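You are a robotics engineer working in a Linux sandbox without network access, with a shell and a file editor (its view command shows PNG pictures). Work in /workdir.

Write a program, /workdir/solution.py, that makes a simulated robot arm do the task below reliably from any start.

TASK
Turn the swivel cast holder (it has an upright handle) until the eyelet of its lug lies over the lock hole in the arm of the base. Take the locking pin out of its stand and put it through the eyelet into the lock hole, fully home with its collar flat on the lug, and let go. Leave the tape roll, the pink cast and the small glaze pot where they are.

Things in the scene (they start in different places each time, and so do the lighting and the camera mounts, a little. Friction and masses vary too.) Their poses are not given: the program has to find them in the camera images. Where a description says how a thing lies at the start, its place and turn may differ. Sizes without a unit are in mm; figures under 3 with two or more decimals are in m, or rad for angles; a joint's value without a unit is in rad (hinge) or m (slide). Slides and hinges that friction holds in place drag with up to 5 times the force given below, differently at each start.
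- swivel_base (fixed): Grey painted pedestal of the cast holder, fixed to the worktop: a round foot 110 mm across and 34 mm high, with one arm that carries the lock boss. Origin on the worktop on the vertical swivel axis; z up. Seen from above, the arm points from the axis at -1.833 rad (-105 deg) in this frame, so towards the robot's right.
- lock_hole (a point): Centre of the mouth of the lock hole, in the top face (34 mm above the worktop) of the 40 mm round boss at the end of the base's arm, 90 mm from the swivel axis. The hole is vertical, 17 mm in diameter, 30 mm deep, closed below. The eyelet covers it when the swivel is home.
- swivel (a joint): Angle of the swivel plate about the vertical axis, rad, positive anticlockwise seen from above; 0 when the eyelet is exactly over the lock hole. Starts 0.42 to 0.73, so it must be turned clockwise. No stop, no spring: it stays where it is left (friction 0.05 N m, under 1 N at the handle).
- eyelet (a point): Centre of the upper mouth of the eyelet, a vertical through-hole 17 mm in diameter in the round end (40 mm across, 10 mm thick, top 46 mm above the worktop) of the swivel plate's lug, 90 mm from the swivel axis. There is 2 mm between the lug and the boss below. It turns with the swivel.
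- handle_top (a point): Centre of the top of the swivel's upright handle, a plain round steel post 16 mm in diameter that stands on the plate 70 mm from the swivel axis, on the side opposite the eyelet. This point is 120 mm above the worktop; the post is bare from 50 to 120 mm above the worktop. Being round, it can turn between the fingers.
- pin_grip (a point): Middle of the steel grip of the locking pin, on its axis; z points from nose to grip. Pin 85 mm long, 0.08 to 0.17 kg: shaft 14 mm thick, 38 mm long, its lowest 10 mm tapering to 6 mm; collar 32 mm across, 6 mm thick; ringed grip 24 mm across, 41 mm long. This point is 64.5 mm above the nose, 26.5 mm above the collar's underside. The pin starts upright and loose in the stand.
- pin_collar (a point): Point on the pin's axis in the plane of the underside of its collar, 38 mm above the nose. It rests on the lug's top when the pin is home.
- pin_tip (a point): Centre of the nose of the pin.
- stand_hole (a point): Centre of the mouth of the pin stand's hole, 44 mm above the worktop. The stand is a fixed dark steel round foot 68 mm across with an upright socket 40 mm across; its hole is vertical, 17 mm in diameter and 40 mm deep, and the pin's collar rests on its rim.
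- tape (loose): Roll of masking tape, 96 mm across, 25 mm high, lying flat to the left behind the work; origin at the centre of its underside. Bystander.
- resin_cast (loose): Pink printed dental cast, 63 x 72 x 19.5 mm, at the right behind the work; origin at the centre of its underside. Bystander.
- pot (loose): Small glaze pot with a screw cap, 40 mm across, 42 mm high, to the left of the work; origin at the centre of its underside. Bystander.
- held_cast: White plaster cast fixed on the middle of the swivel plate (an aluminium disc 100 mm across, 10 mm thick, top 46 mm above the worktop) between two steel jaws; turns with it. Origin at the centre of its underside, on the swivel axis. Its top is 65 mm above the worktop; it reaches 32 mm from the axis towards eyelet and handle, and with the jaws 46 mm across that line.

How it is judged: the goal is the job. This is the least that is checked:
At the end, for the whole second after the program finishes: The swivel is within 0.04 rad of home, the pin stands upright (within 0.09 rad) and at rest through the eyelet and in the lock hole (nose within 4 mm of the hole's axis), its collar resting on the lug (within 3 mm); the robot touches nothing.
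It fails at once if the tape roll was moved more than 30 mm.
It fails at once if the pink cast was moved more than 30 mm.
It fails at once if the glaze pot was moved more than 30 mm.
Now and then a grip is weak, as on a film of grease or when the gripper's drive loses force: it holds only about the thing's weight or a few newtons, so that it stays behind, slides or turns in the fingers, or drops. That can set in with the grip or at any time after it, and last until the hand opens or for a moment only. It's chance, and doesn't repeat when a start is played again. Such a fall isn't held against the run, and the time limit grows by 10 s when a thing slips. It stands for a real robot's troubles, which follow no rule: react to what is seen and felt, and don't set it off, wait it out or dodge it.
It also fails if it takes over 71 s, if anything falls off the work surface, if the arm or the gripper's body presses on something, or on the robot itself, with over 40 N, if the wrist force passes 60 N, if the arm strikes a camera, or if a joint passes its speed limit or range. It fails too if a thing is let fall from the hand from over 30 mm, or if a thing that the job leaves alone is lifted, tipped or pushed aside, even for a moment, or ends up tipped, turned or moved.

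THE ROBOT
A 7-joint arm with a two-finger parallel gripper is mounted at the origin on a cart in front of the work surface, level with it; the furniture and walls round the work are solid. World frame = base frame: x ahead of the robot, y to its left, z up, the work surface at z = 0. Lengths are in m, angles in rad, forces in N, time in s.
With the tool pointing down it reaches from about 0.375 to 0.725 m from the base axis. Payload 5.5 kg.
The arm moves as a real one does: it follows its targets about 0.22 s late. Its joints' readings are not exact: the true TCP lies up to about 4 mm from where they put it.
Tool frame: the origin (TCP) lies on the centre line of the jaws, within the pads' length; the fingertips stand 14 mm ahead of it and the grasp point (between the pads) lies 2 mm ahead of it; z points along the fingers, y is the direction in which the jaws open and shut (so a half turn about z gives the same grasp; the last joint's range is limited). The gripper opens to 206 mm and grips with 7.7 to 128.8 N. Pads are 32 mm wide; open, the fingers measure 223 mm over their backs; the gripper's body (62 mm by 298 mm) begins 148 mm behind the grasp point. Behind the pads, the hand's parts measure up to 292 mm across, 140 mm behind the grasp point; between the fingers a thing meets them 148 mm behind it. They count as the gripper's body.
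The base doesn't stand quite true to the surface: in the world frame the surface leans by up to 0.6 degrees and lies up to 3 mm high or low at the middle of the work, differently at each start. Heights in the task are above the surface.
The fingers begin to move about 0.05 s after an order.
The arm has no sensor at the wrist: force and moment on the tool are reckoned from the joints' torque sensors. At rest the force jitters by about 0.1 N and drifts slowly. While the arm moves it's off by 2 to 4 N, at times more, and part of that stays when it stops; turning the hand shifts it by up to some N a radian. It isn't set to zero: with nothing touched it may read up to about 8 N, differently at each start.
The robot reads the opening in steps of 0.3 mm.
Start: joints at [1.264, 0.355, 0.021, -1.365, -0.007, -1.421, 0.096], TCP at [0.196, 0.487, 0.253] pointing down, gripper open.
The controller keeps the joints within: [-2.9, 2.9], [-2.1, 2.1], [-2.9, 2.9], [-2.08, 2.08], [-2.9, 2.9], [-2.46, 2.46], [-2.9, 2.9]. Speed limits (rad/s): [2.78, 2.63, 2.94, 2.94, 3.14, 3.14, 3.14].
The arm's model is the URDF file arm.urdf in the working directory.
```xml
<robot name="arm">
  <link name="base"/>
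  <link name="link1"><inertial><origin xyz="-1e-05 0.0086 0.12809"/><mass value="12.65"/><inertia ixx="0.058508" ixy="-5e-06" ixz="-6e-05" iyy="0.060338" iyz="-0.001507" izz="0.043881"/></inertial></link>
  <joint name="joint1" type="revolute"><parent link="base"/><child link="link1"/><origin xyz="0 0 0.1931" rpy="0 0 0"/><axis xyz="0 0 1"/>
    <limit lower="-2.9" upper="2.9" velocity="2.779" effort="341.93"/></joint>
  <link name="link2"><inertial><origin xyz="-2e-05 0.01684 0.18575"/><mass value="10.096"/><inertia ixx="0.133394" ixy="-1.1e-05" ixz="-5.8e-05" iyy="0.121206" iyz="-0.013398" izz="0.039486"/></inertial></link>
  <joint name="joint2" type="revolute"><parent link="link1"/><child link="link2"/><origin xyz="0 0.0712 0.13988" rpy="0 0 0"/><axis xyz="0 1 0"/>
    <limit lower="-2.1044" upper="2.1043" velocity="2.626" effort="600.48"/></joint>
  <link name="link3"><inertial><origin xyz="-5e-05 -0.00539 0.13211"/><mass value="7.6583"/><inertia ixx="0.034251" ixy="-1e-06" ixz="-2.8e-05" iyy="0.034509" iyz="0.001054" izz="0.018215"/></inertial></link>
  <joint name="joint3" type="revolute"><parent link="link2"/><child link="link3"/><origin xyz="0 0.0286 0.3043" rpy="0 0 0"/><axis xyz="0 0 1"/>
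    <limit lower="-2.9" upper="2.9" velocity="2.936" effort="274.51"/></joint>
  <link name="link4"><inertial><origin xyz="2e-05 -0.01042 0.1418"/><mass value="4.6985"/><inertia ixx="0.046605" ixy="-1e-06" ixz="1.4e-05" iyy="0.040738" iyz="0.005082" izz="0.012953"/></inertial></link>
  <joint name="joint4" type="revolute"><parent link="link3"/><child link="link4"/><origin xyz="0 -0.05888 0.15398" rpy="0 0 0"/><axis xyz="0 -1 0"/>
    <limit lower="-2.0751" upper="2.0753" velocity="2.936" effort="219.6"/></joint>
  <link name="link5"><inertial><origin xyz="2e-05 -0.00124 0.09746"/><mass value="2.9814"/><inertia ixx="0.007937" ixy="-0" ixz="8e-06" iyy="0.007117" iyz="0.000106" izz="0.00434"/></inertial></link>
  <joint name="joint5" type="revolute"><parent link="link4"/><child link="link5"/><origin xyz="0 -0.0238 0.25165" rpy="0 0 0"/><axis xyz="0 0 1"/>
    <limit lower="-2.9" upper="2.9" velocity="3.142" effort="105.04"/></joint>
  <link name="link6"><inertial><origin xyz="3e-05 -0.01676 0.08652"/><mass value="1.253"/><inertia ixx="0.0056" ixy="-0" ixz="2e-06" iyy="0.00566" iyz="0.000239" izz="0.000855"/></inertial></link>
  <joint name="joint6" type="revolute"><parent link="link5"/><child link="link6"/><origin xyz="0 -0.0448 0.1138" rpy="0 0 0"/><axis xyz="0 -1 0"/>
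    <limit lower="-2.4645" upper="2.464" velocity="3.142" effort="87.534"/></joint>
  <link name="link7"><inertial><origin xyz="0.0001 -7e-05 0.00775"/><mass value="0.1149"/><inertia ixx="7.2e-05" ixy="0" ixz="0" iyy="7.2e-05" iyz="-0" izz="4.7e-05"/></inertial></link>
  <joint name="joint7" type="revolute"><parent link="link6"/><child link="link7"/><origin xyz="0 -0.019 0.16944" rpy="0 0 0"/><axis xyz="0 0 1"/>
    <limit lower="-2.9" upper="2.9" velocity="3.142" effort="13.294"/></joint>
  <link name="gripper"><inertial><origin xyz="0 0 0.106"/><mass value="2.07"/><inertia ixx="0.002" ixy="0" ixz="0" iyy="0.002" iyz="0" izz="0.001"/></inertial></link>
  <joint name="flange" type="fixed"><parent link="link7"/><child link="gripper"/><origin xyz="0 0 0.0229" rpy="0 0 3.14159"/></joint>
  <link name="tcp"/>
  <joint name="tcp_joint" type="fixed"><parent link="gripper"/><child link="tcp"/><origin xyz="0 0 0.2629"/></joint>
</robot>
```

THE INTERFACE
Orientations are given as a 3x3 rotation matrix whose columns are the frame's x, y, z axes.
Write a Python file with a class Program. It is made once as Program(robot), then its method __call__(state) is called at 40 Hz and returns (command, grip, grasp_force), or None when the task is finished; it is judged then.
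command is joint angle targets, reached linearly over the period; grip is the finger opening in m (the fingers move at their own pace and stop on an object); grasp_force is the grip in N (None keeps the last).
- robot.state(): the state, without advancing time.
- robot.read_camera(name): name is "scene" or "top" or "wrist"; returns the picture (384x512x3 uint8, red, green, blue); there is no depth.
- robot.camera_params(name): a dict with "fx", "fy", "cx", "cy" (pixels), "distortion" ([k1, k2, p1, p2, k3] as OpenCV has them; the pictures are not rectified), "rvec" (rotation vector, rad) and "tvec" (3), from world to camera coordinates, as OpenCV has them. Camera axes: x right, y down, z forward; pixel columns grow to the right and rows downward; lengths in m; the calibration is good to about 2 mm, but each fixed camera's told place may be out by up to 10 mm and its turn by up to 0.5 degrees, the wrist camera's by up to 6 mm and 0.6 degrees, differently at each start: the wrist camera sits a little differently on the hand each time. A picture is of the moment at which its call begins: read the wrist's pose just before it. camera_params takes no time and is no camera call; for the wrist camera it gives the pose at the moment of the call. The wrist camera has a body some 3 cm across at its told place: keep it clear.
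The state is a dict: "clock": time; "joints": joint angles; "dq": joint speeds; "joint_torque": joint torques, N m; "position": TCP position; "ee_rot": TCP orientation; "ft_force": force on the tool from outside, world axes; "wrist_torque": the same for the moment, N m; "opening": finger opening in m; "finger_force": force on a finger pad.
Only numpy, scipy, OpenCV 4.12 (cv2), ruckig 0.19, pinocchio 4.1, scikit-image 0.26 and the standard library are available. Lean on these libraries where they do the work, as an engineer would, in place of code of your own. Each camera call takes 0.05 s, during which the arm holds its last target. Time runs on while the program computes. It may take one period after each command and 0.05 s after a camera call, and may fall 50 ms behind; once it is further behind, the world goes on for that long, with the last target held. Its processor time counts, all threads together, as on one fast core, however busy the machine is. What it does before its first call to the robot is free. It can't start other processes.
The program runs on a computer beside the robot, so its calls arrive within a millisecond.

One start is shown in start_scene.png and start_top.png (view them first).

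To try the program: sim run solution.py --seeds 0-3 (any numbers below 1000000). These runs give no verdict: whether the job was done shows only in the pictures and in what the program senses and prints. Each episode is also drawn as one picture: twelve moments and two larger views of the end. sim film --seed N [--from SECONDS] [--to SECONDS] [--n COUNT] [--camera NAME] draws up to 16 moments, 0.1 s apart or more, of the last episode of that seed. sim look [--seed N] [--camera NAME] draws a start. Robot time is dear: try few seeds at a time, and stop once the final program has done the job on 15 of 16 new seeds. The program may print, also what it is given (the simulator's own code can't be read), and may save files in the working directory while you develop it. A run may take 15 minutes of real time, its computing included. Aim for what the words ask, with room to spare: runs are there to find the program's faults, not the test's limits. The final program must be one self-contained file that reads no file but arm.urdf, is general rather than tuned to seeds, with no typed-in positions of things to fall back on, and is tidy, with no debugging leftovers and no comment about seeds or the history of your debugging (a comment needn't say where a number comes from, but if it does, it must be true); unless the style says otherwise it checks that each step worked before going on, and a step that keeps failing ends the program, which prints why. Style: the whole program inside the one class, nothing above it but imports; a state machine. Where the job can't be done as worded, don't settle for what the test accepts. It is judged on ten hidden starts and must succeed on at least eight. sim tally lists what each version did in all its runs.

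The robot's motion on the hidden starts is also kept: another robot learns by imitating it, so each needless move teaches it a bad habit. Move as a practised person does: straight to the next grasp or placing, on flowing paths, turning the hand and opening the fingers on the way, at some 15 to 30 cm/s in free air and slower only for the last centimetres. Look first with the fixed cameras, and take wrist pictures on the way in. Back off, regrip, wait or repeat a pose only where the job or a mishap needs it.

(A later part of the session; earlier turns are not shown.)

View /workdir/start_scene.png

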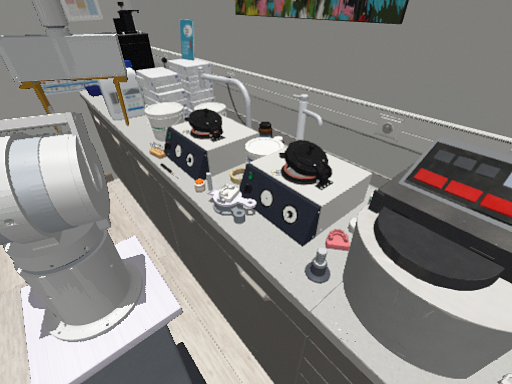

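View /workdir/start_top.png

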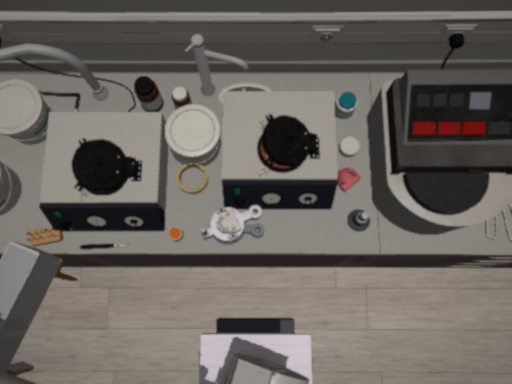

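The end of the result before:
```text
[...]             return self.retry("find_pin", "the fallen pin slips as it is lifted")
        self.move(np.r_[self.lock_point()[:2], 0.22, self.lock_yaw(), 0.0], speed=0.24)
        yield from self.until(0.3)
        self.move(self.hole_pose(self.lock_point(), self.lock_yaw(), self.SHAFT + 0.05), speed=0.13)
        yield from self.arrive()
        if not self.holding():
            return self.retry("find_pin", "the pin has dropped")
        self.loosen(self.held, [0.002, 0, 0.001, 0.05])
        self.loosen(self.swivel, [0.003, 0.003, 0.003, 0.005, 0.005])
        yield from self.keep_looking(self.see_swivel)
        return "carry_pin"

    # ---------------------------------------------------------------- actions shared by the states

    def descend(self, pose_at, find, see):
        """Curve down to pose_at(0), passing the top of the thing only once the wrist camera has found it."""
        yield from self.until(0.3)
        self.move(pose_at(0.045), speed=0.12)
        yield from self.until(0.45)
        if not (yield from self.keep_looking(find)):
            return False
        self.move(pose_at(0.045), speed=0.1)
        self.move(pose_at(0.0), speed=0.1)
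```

```bash
cd /workdir && cp solution.py dev/v3.py && cat > dev/ends.py <<'E'
import sys,glob,cv2,numpy as np,os
T=[]
for k in sys.argv[1:]:
    im=cv2.imread(max(glob.glob('pics/film_*_%s.png'%k),key=os.path.getmtime))
    t=np.hstack([cv2.resize(im[790:1040,150:450],None,fx=1.5,fy=1.5,interpolation=cv2.INTER_CUBIC),cv2.resize(im[675:1125,600:1200],(500,375),interpolation=cv2.INTER_AREA)])
    t=(255*(t/255.)**.8).astype(np.uint8); cv2.putText(t,k,(3,22),0,.8,(255,0,255),2); T.append(t)
T+=[T[0]*0]*(len(T)%2); cv2.imwrite('dev/S.png',np.vstack([np.hstack(T[i:i+2]) for i in range(0,len(T),2)]))
E
sim run solution.py --seeds 300-303 && python dev/ends.py 300 301 302 303
```

View /workdir/dev/S.png

```text
seed 300: ran (9.15 s, 0.28 s of it while the program computed)
  peaks (forces smoothed over 0.04 s; joint_speed as a share of its limit): {'wrist_N': 24.13, 'joint_speed': 0.3}
  printed:
    4.8 s: the swivel sticks 0.20 rad from home; going to grasp_handle
    Stopped: the swivel sticks 0.19 rad from home against a sound grip: something blocks it, and it is not forced
seed 301: ran (14.72 s, 0.22 s of it while the program computed)
  peaks (forces smoothed over 0.04 s; joint_speed as a share of its limit): {'wrist_N': 15.77, 'joint_speed': 0.3}
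  printed:
    Done: the swivel is home and locked.
seed 302: ran (14.64 s, 0.34 s of it while the program computed)
  peaks (forces smoothed over 0.04 s; joint_speed as a share of its limit): {'wrist_N': 18.7, 'joint_speed': 0.28}
  printed:
    Done: the swivel is home and locked.
seed 303: ran (9.26 s, 0.23 s of it while the program computed)
  peaks (forces smoothed over 0.04 s; joint_speed as a share of its limit): {'wrist_N': 26.7, 'joint_speed': 0.26}
  printed:
    4.4 s: the swivel sticks 0.52 rad from home; going to grasp_handle
    Stopped: the swivel sticks 0.52 rad from home against a sound grip: something blocks it, and it is not forced
seed 300 drawn, picture: /workdir/pics/film_40_300.png
seed 301 drawn, picture: /workdir/pics/film_40_301.png
seed 302 drawn, picture: /workdir/pics/film_40_302.png
seed 303 drawn, picture: /workdir/pics/film_40_303.png
4 run
```

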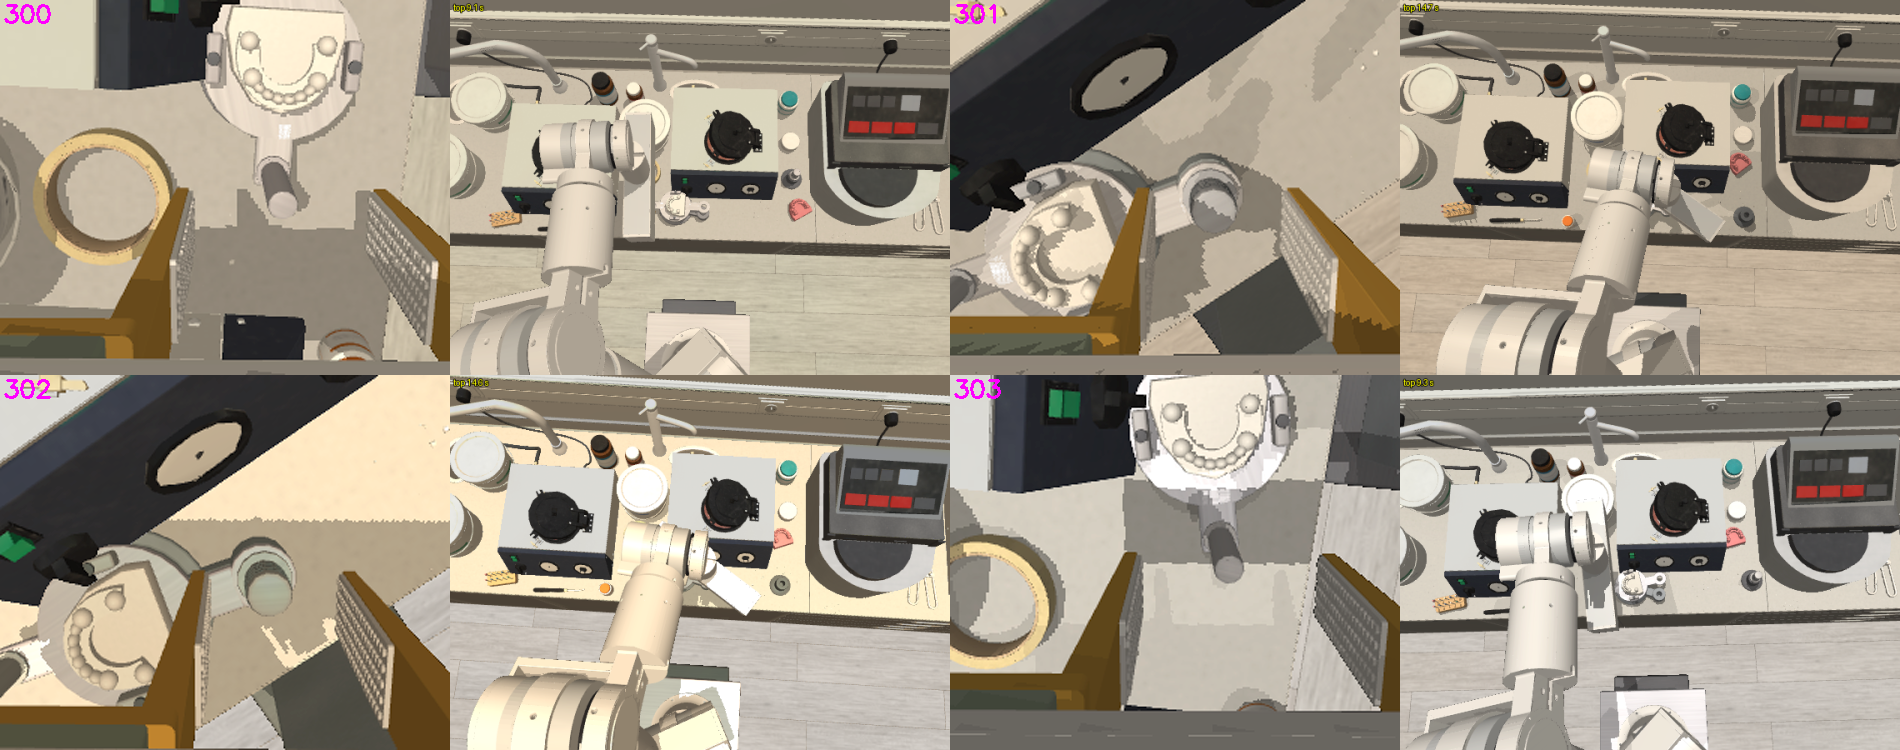

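```bash
cd /workdir && sim run solution.py --seeds 304-309 | grep -v drawn && python dev/ends.py 304 305 306 307 308 309
```

View /workdir/dev/S.png

```text
seed 304: ran (14.86 s, 0.31 s of it while the program computed)
  peaks (forces smoothed over 0.04 s; joint_speed as a share of its limit): {'wrist_N': 16.48, 'joint_speed': 0.28}
  printed:
    Done: the swivel is home and locked.
seed 305: ran (14.2 s, 0.15 s of it while the program computed)
  peaks (forces smoothed over 0.04 s; joint_speed as a share of its limit): {'wrist_N': 18.07, 'joint_speed': 0.27}
  printed:
    Done: the swivel is home and locked.
seed 306: ran (14.62 s, 0.24 s of it while the program computed)
  peaks (forces smoothed over 0.04 s; joint_speed as a share of its limit): {'wrist_N': 18.98, 'joint_speed': 0.3}
  printed:
    Done: the swivel is home and locked.
seed 307: ran (14.71 s, 0.18 s of it while the program computed)
  peaks (forces smoothed over 0.04 s; joint_speed as a share of its limit): {'wrist_N': 19.22, 'joint_speed': 0.28}
  printed:
    Done: the swivel is home and locked.
seed 308: ran (13.75 s, 0.1 s of it while the program computed)
  peaks (forces smoothed over 0.04 s; joint_speed as a share of its limit): {'wrist_N': 21.47, 'joint_speed': 0.28}
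  printed:
    Done: the swivel is home and locked.
seed 309: ran (14.27 s, 0.1 s of it while the program computed)
  peaks (forces smoothed over 0.04 s; joint_speed as a share of its limit): {'wrist_N': 18.33, 'joint_speed': 0.27}
  printed:
    Done: the swivel is home and locked.
6 run
```

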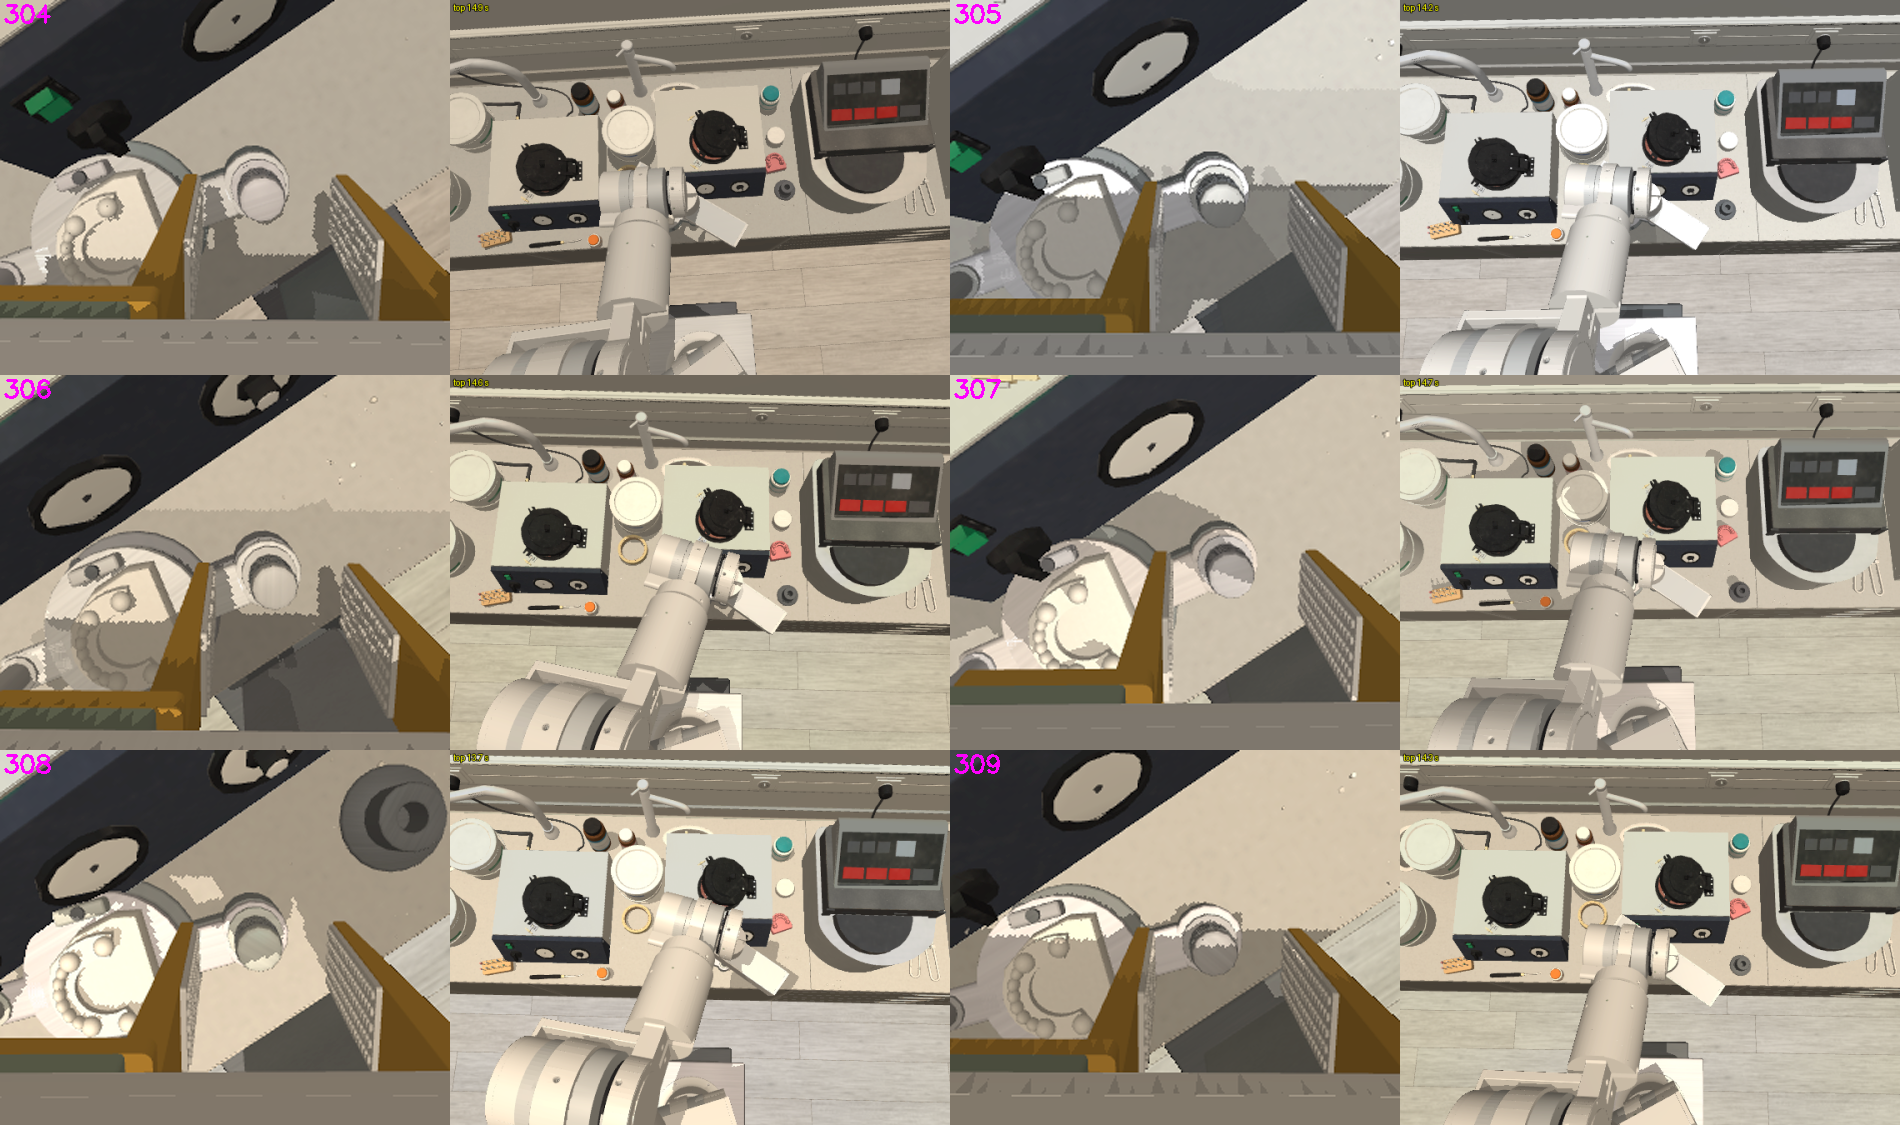

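```bash
cd /workdir && sim run solution.py --seeds 310-315 | grep -v drawn && python dev/ends.py 310 311 312 313 314 315
```

View /workdir/dev/S.png

```text
seed 310: ran (14.87 s, 0.22 s of it while the program computed)
  peaks (forces smoothed over 0.04 s; joint_speed as a share of its limit): {'wrist_N': 20.24, 'joint_speed': 0.28}
  printed:
    Done: the swivel is home and locked.
seed 311: ran (14.92 s, 0.2 s of it while the program computed)
  peaks (forces smoothed over 0.04 s; joint_speed as a share of its limit): {'wrist_N': 22.04, 'joint_speed': 0.27}
  printed:
    4.6 s: the swivel is -0.026 rad from home; going to turn_swivel
    5.2 s: the swivel is -0.025 rad from home; going to turn_swivel
    Done: the swivel is home and locked.
seed 312: ran (14.96 s, 0.33 s of it while the program computed)
  peaks (forces smoothed over 0.04 s; joint_speed as a share of its limit): {'wrist_N': 17.44, 'joint_speed': 0.29}
  printed:
    Done: the swivel is home and locked.
seed 313: ran (14.73 s, 0.18 s of it while the program computed)
  peaks (forces smoothed over 0.04 s; joint_speed as a share of its limit): {'wrist_N': 24.93, 'joint_speed': 0.27}
  printed:
    Done: the swivel is home and locked.
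seed 314: ran (9.22 s, 0.25 s of it while the program computed)
  peaks (forces smoothed over 0.04 s; joint_speed as a share of its limit): {'wrist_N': 26.75, 'joint_speed': 0.27}
  printed:
    4.4 s: the swivel sticks 0.62 rad from home; going to grasp_handle
    Stopped: the swivel sticks 0.62 rad from home against a sound grip: something blocks it, and it is not forced
seed 315: ran (9.21 s, 0.18 s of it while the program computed)
  peaks (forces smoothed over 0.04 s; joint_speed as a share of its limit): {'wrist_N': 26.4, 'joint_speed': 0.3}
  printed:
    4.7 s: the swivel sticks 0.24 rad from home; going to grasp_handle
    Stopped: the swivel sticks 0.24 rad from home against a sound grip: something blocks it, and it is not forced
6 run
```

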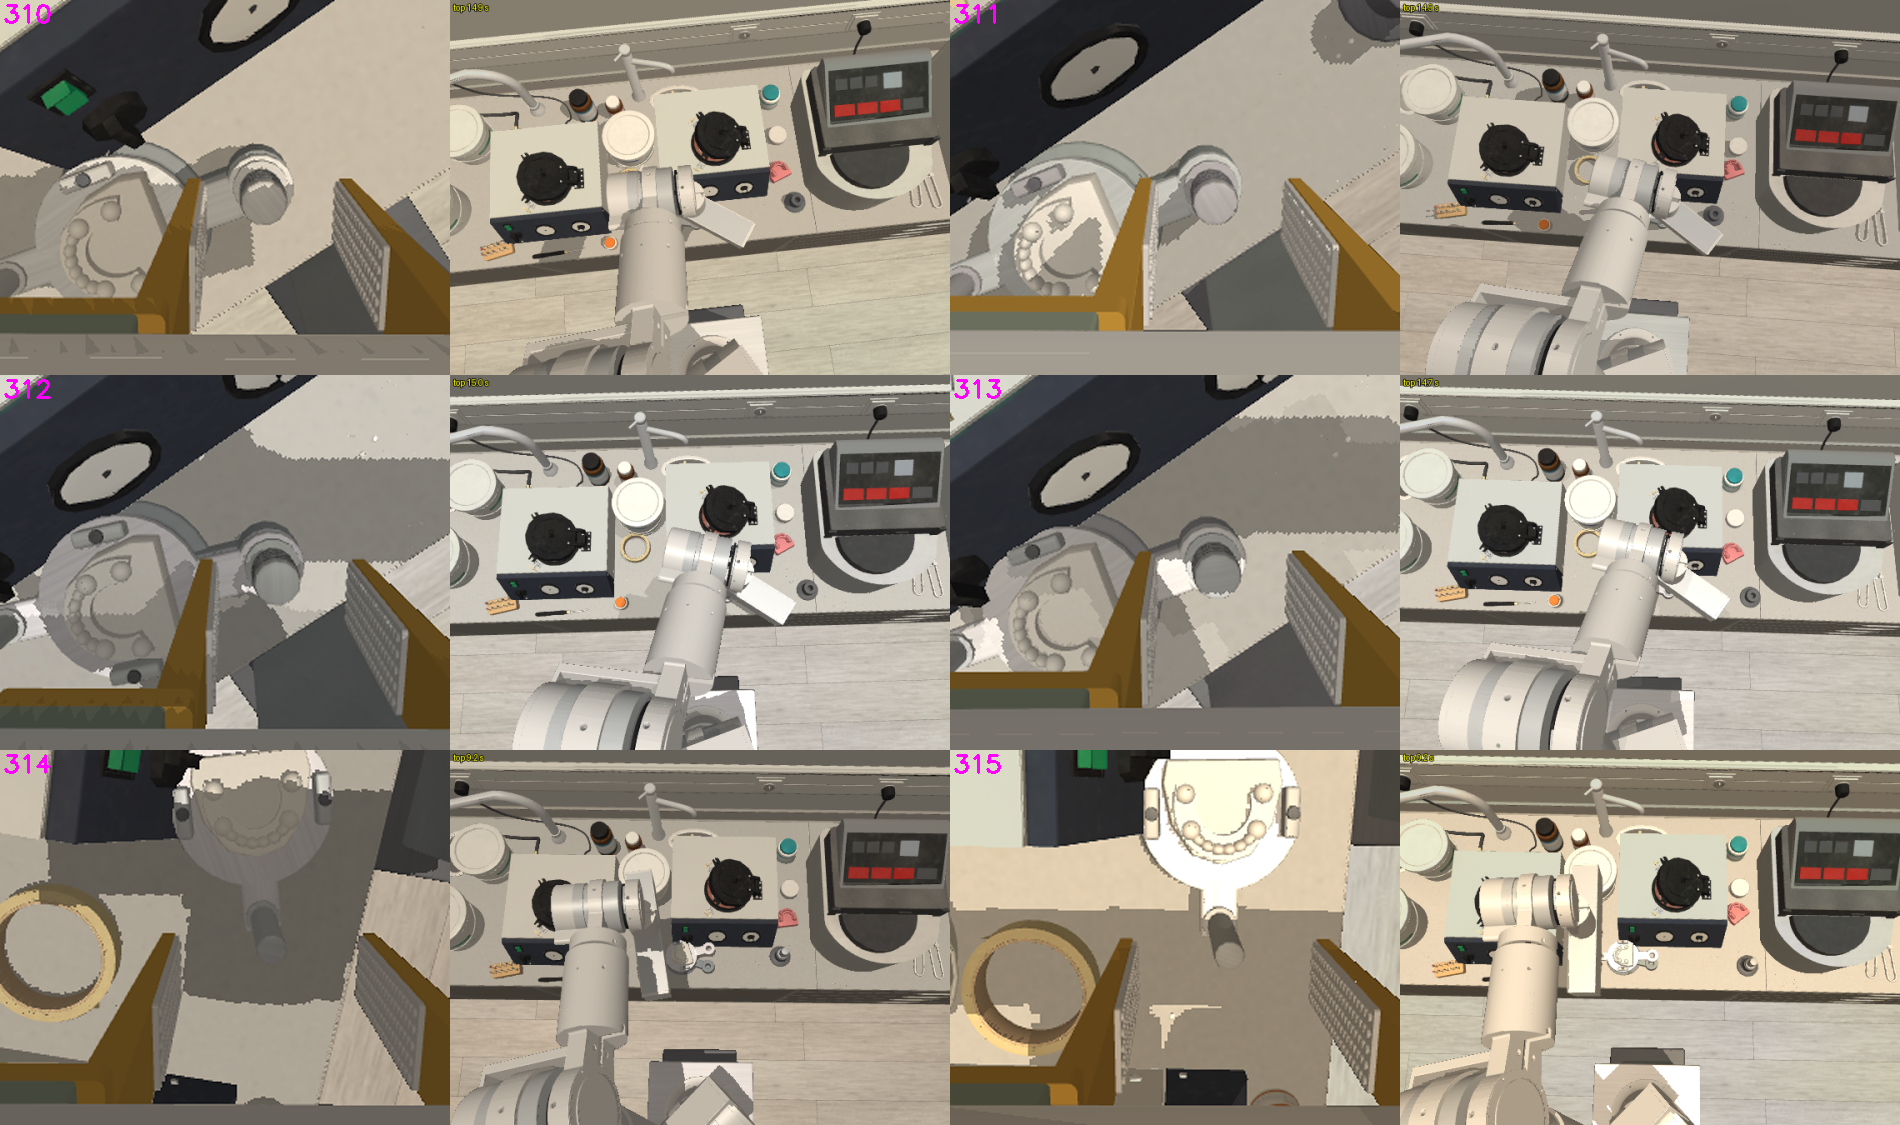

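```bash
cd /workdir && python dev/mk.py dev/drop2.py; sim run dev/run.py --seeds 211-212 | grep -v drawn && python dev/ends.py 211 212; cmp solution.py dev/v3.py && sim tally
```

View /workdir/dev/S.png

```text
seed 211: ran (16.74 s, 2.07 s of it while the program computed)
  peaks (forces smoothed over 0.04 s; joint_speed as a share of its limit): {'wrist_N': 19.38, 'joint_speed': 0.4}
  printed:
    9.8 s: the pin has dropped; going to find_pin
    Stopped: the pin has dropped, and it is nowhere to be seen
    log dev/logs/029.pkl
seed 212: stopped at 20.90 s: the force at the wrist passed 60 N (20.9 s, 0.57 s of it while the program computed)
  peaks (forces smoothed over 0.04 s; joint_speed as a share of its limit): {'wrist_N': 63.91, 'joint_speed': 0.57}
  printed:
    9.1 s: the pin has dropped; going to find_pin
2 run
versions 1-2: 7 runs
version 3, dev/run.py: 1 runs, on seeds 3; peak wrist force 27 N, highest fall 0 mm, largest shift of a thing to be left alone 0 mm
version 4, dev/run.py: 5 runs, on seeds 2,106,111,123,133; peak wrist force 17 N, highest fall 0 mm, largest shift of a thing to be left alone 0 mm
version 5, dev/run.py: 8 runs, on seeds 200-207; peak wrist force 78 N, highest fall 0 mm, largest shift of a thing to be left alone 0 mm
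version 6, dev/run.py: 1 runs, on seeds 200; peak wrist force 2 N, highest fall 0 mm, largest shift of a thing to be left alone 0 mm
version 7, dev/run.py: 1 runs, on seeds 204; peak wrist force 44 N, highest fall 0 mm, largest shift of a thing to be left alone 0 mm
version 8, dev/run.py: 6 runs, on seeds 104,110,124,135,200,204; peak wrist force 26 N, highest fall 0 mm, largest shift of a thing to be left alone 0 mm
version 9, dev/run.py: 1 runs, on seeds 205; peak wrist force 17 N, highest fall 76 mm, largest shift of a thing to be left alone 0 mm
version 10, dev/run.py: 1 runs, on seeds 205; peak wrist force 16 N, highest fall 68 mm, largest shift of a thing to be left alone 0 mm
version 11, dev/run.py: 3 runs, on seeds 210-212; peak wrist force 63 N, highest fall 40 mm, largest shift of a thing to be left alone 0 mm
version 12, dev/run.py: 2 runs, on seeds 212-213; peak wrist force 19 N, highest fall 0 mm, largest shift of a thing to be left alone 0 mm
version 13, solution.py as it stands: 16 runs, on seeds 300-315; peak wrist force 27 N, highest fall 0 mm, largest shift of a thing to be left alone 0 mm
version 14, dev/run.py: 2 runs, on seeds 211-212; peak wrist force 64 N, highest fall 585 mm, largest shift of a thing to be left alone 0 mm
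```

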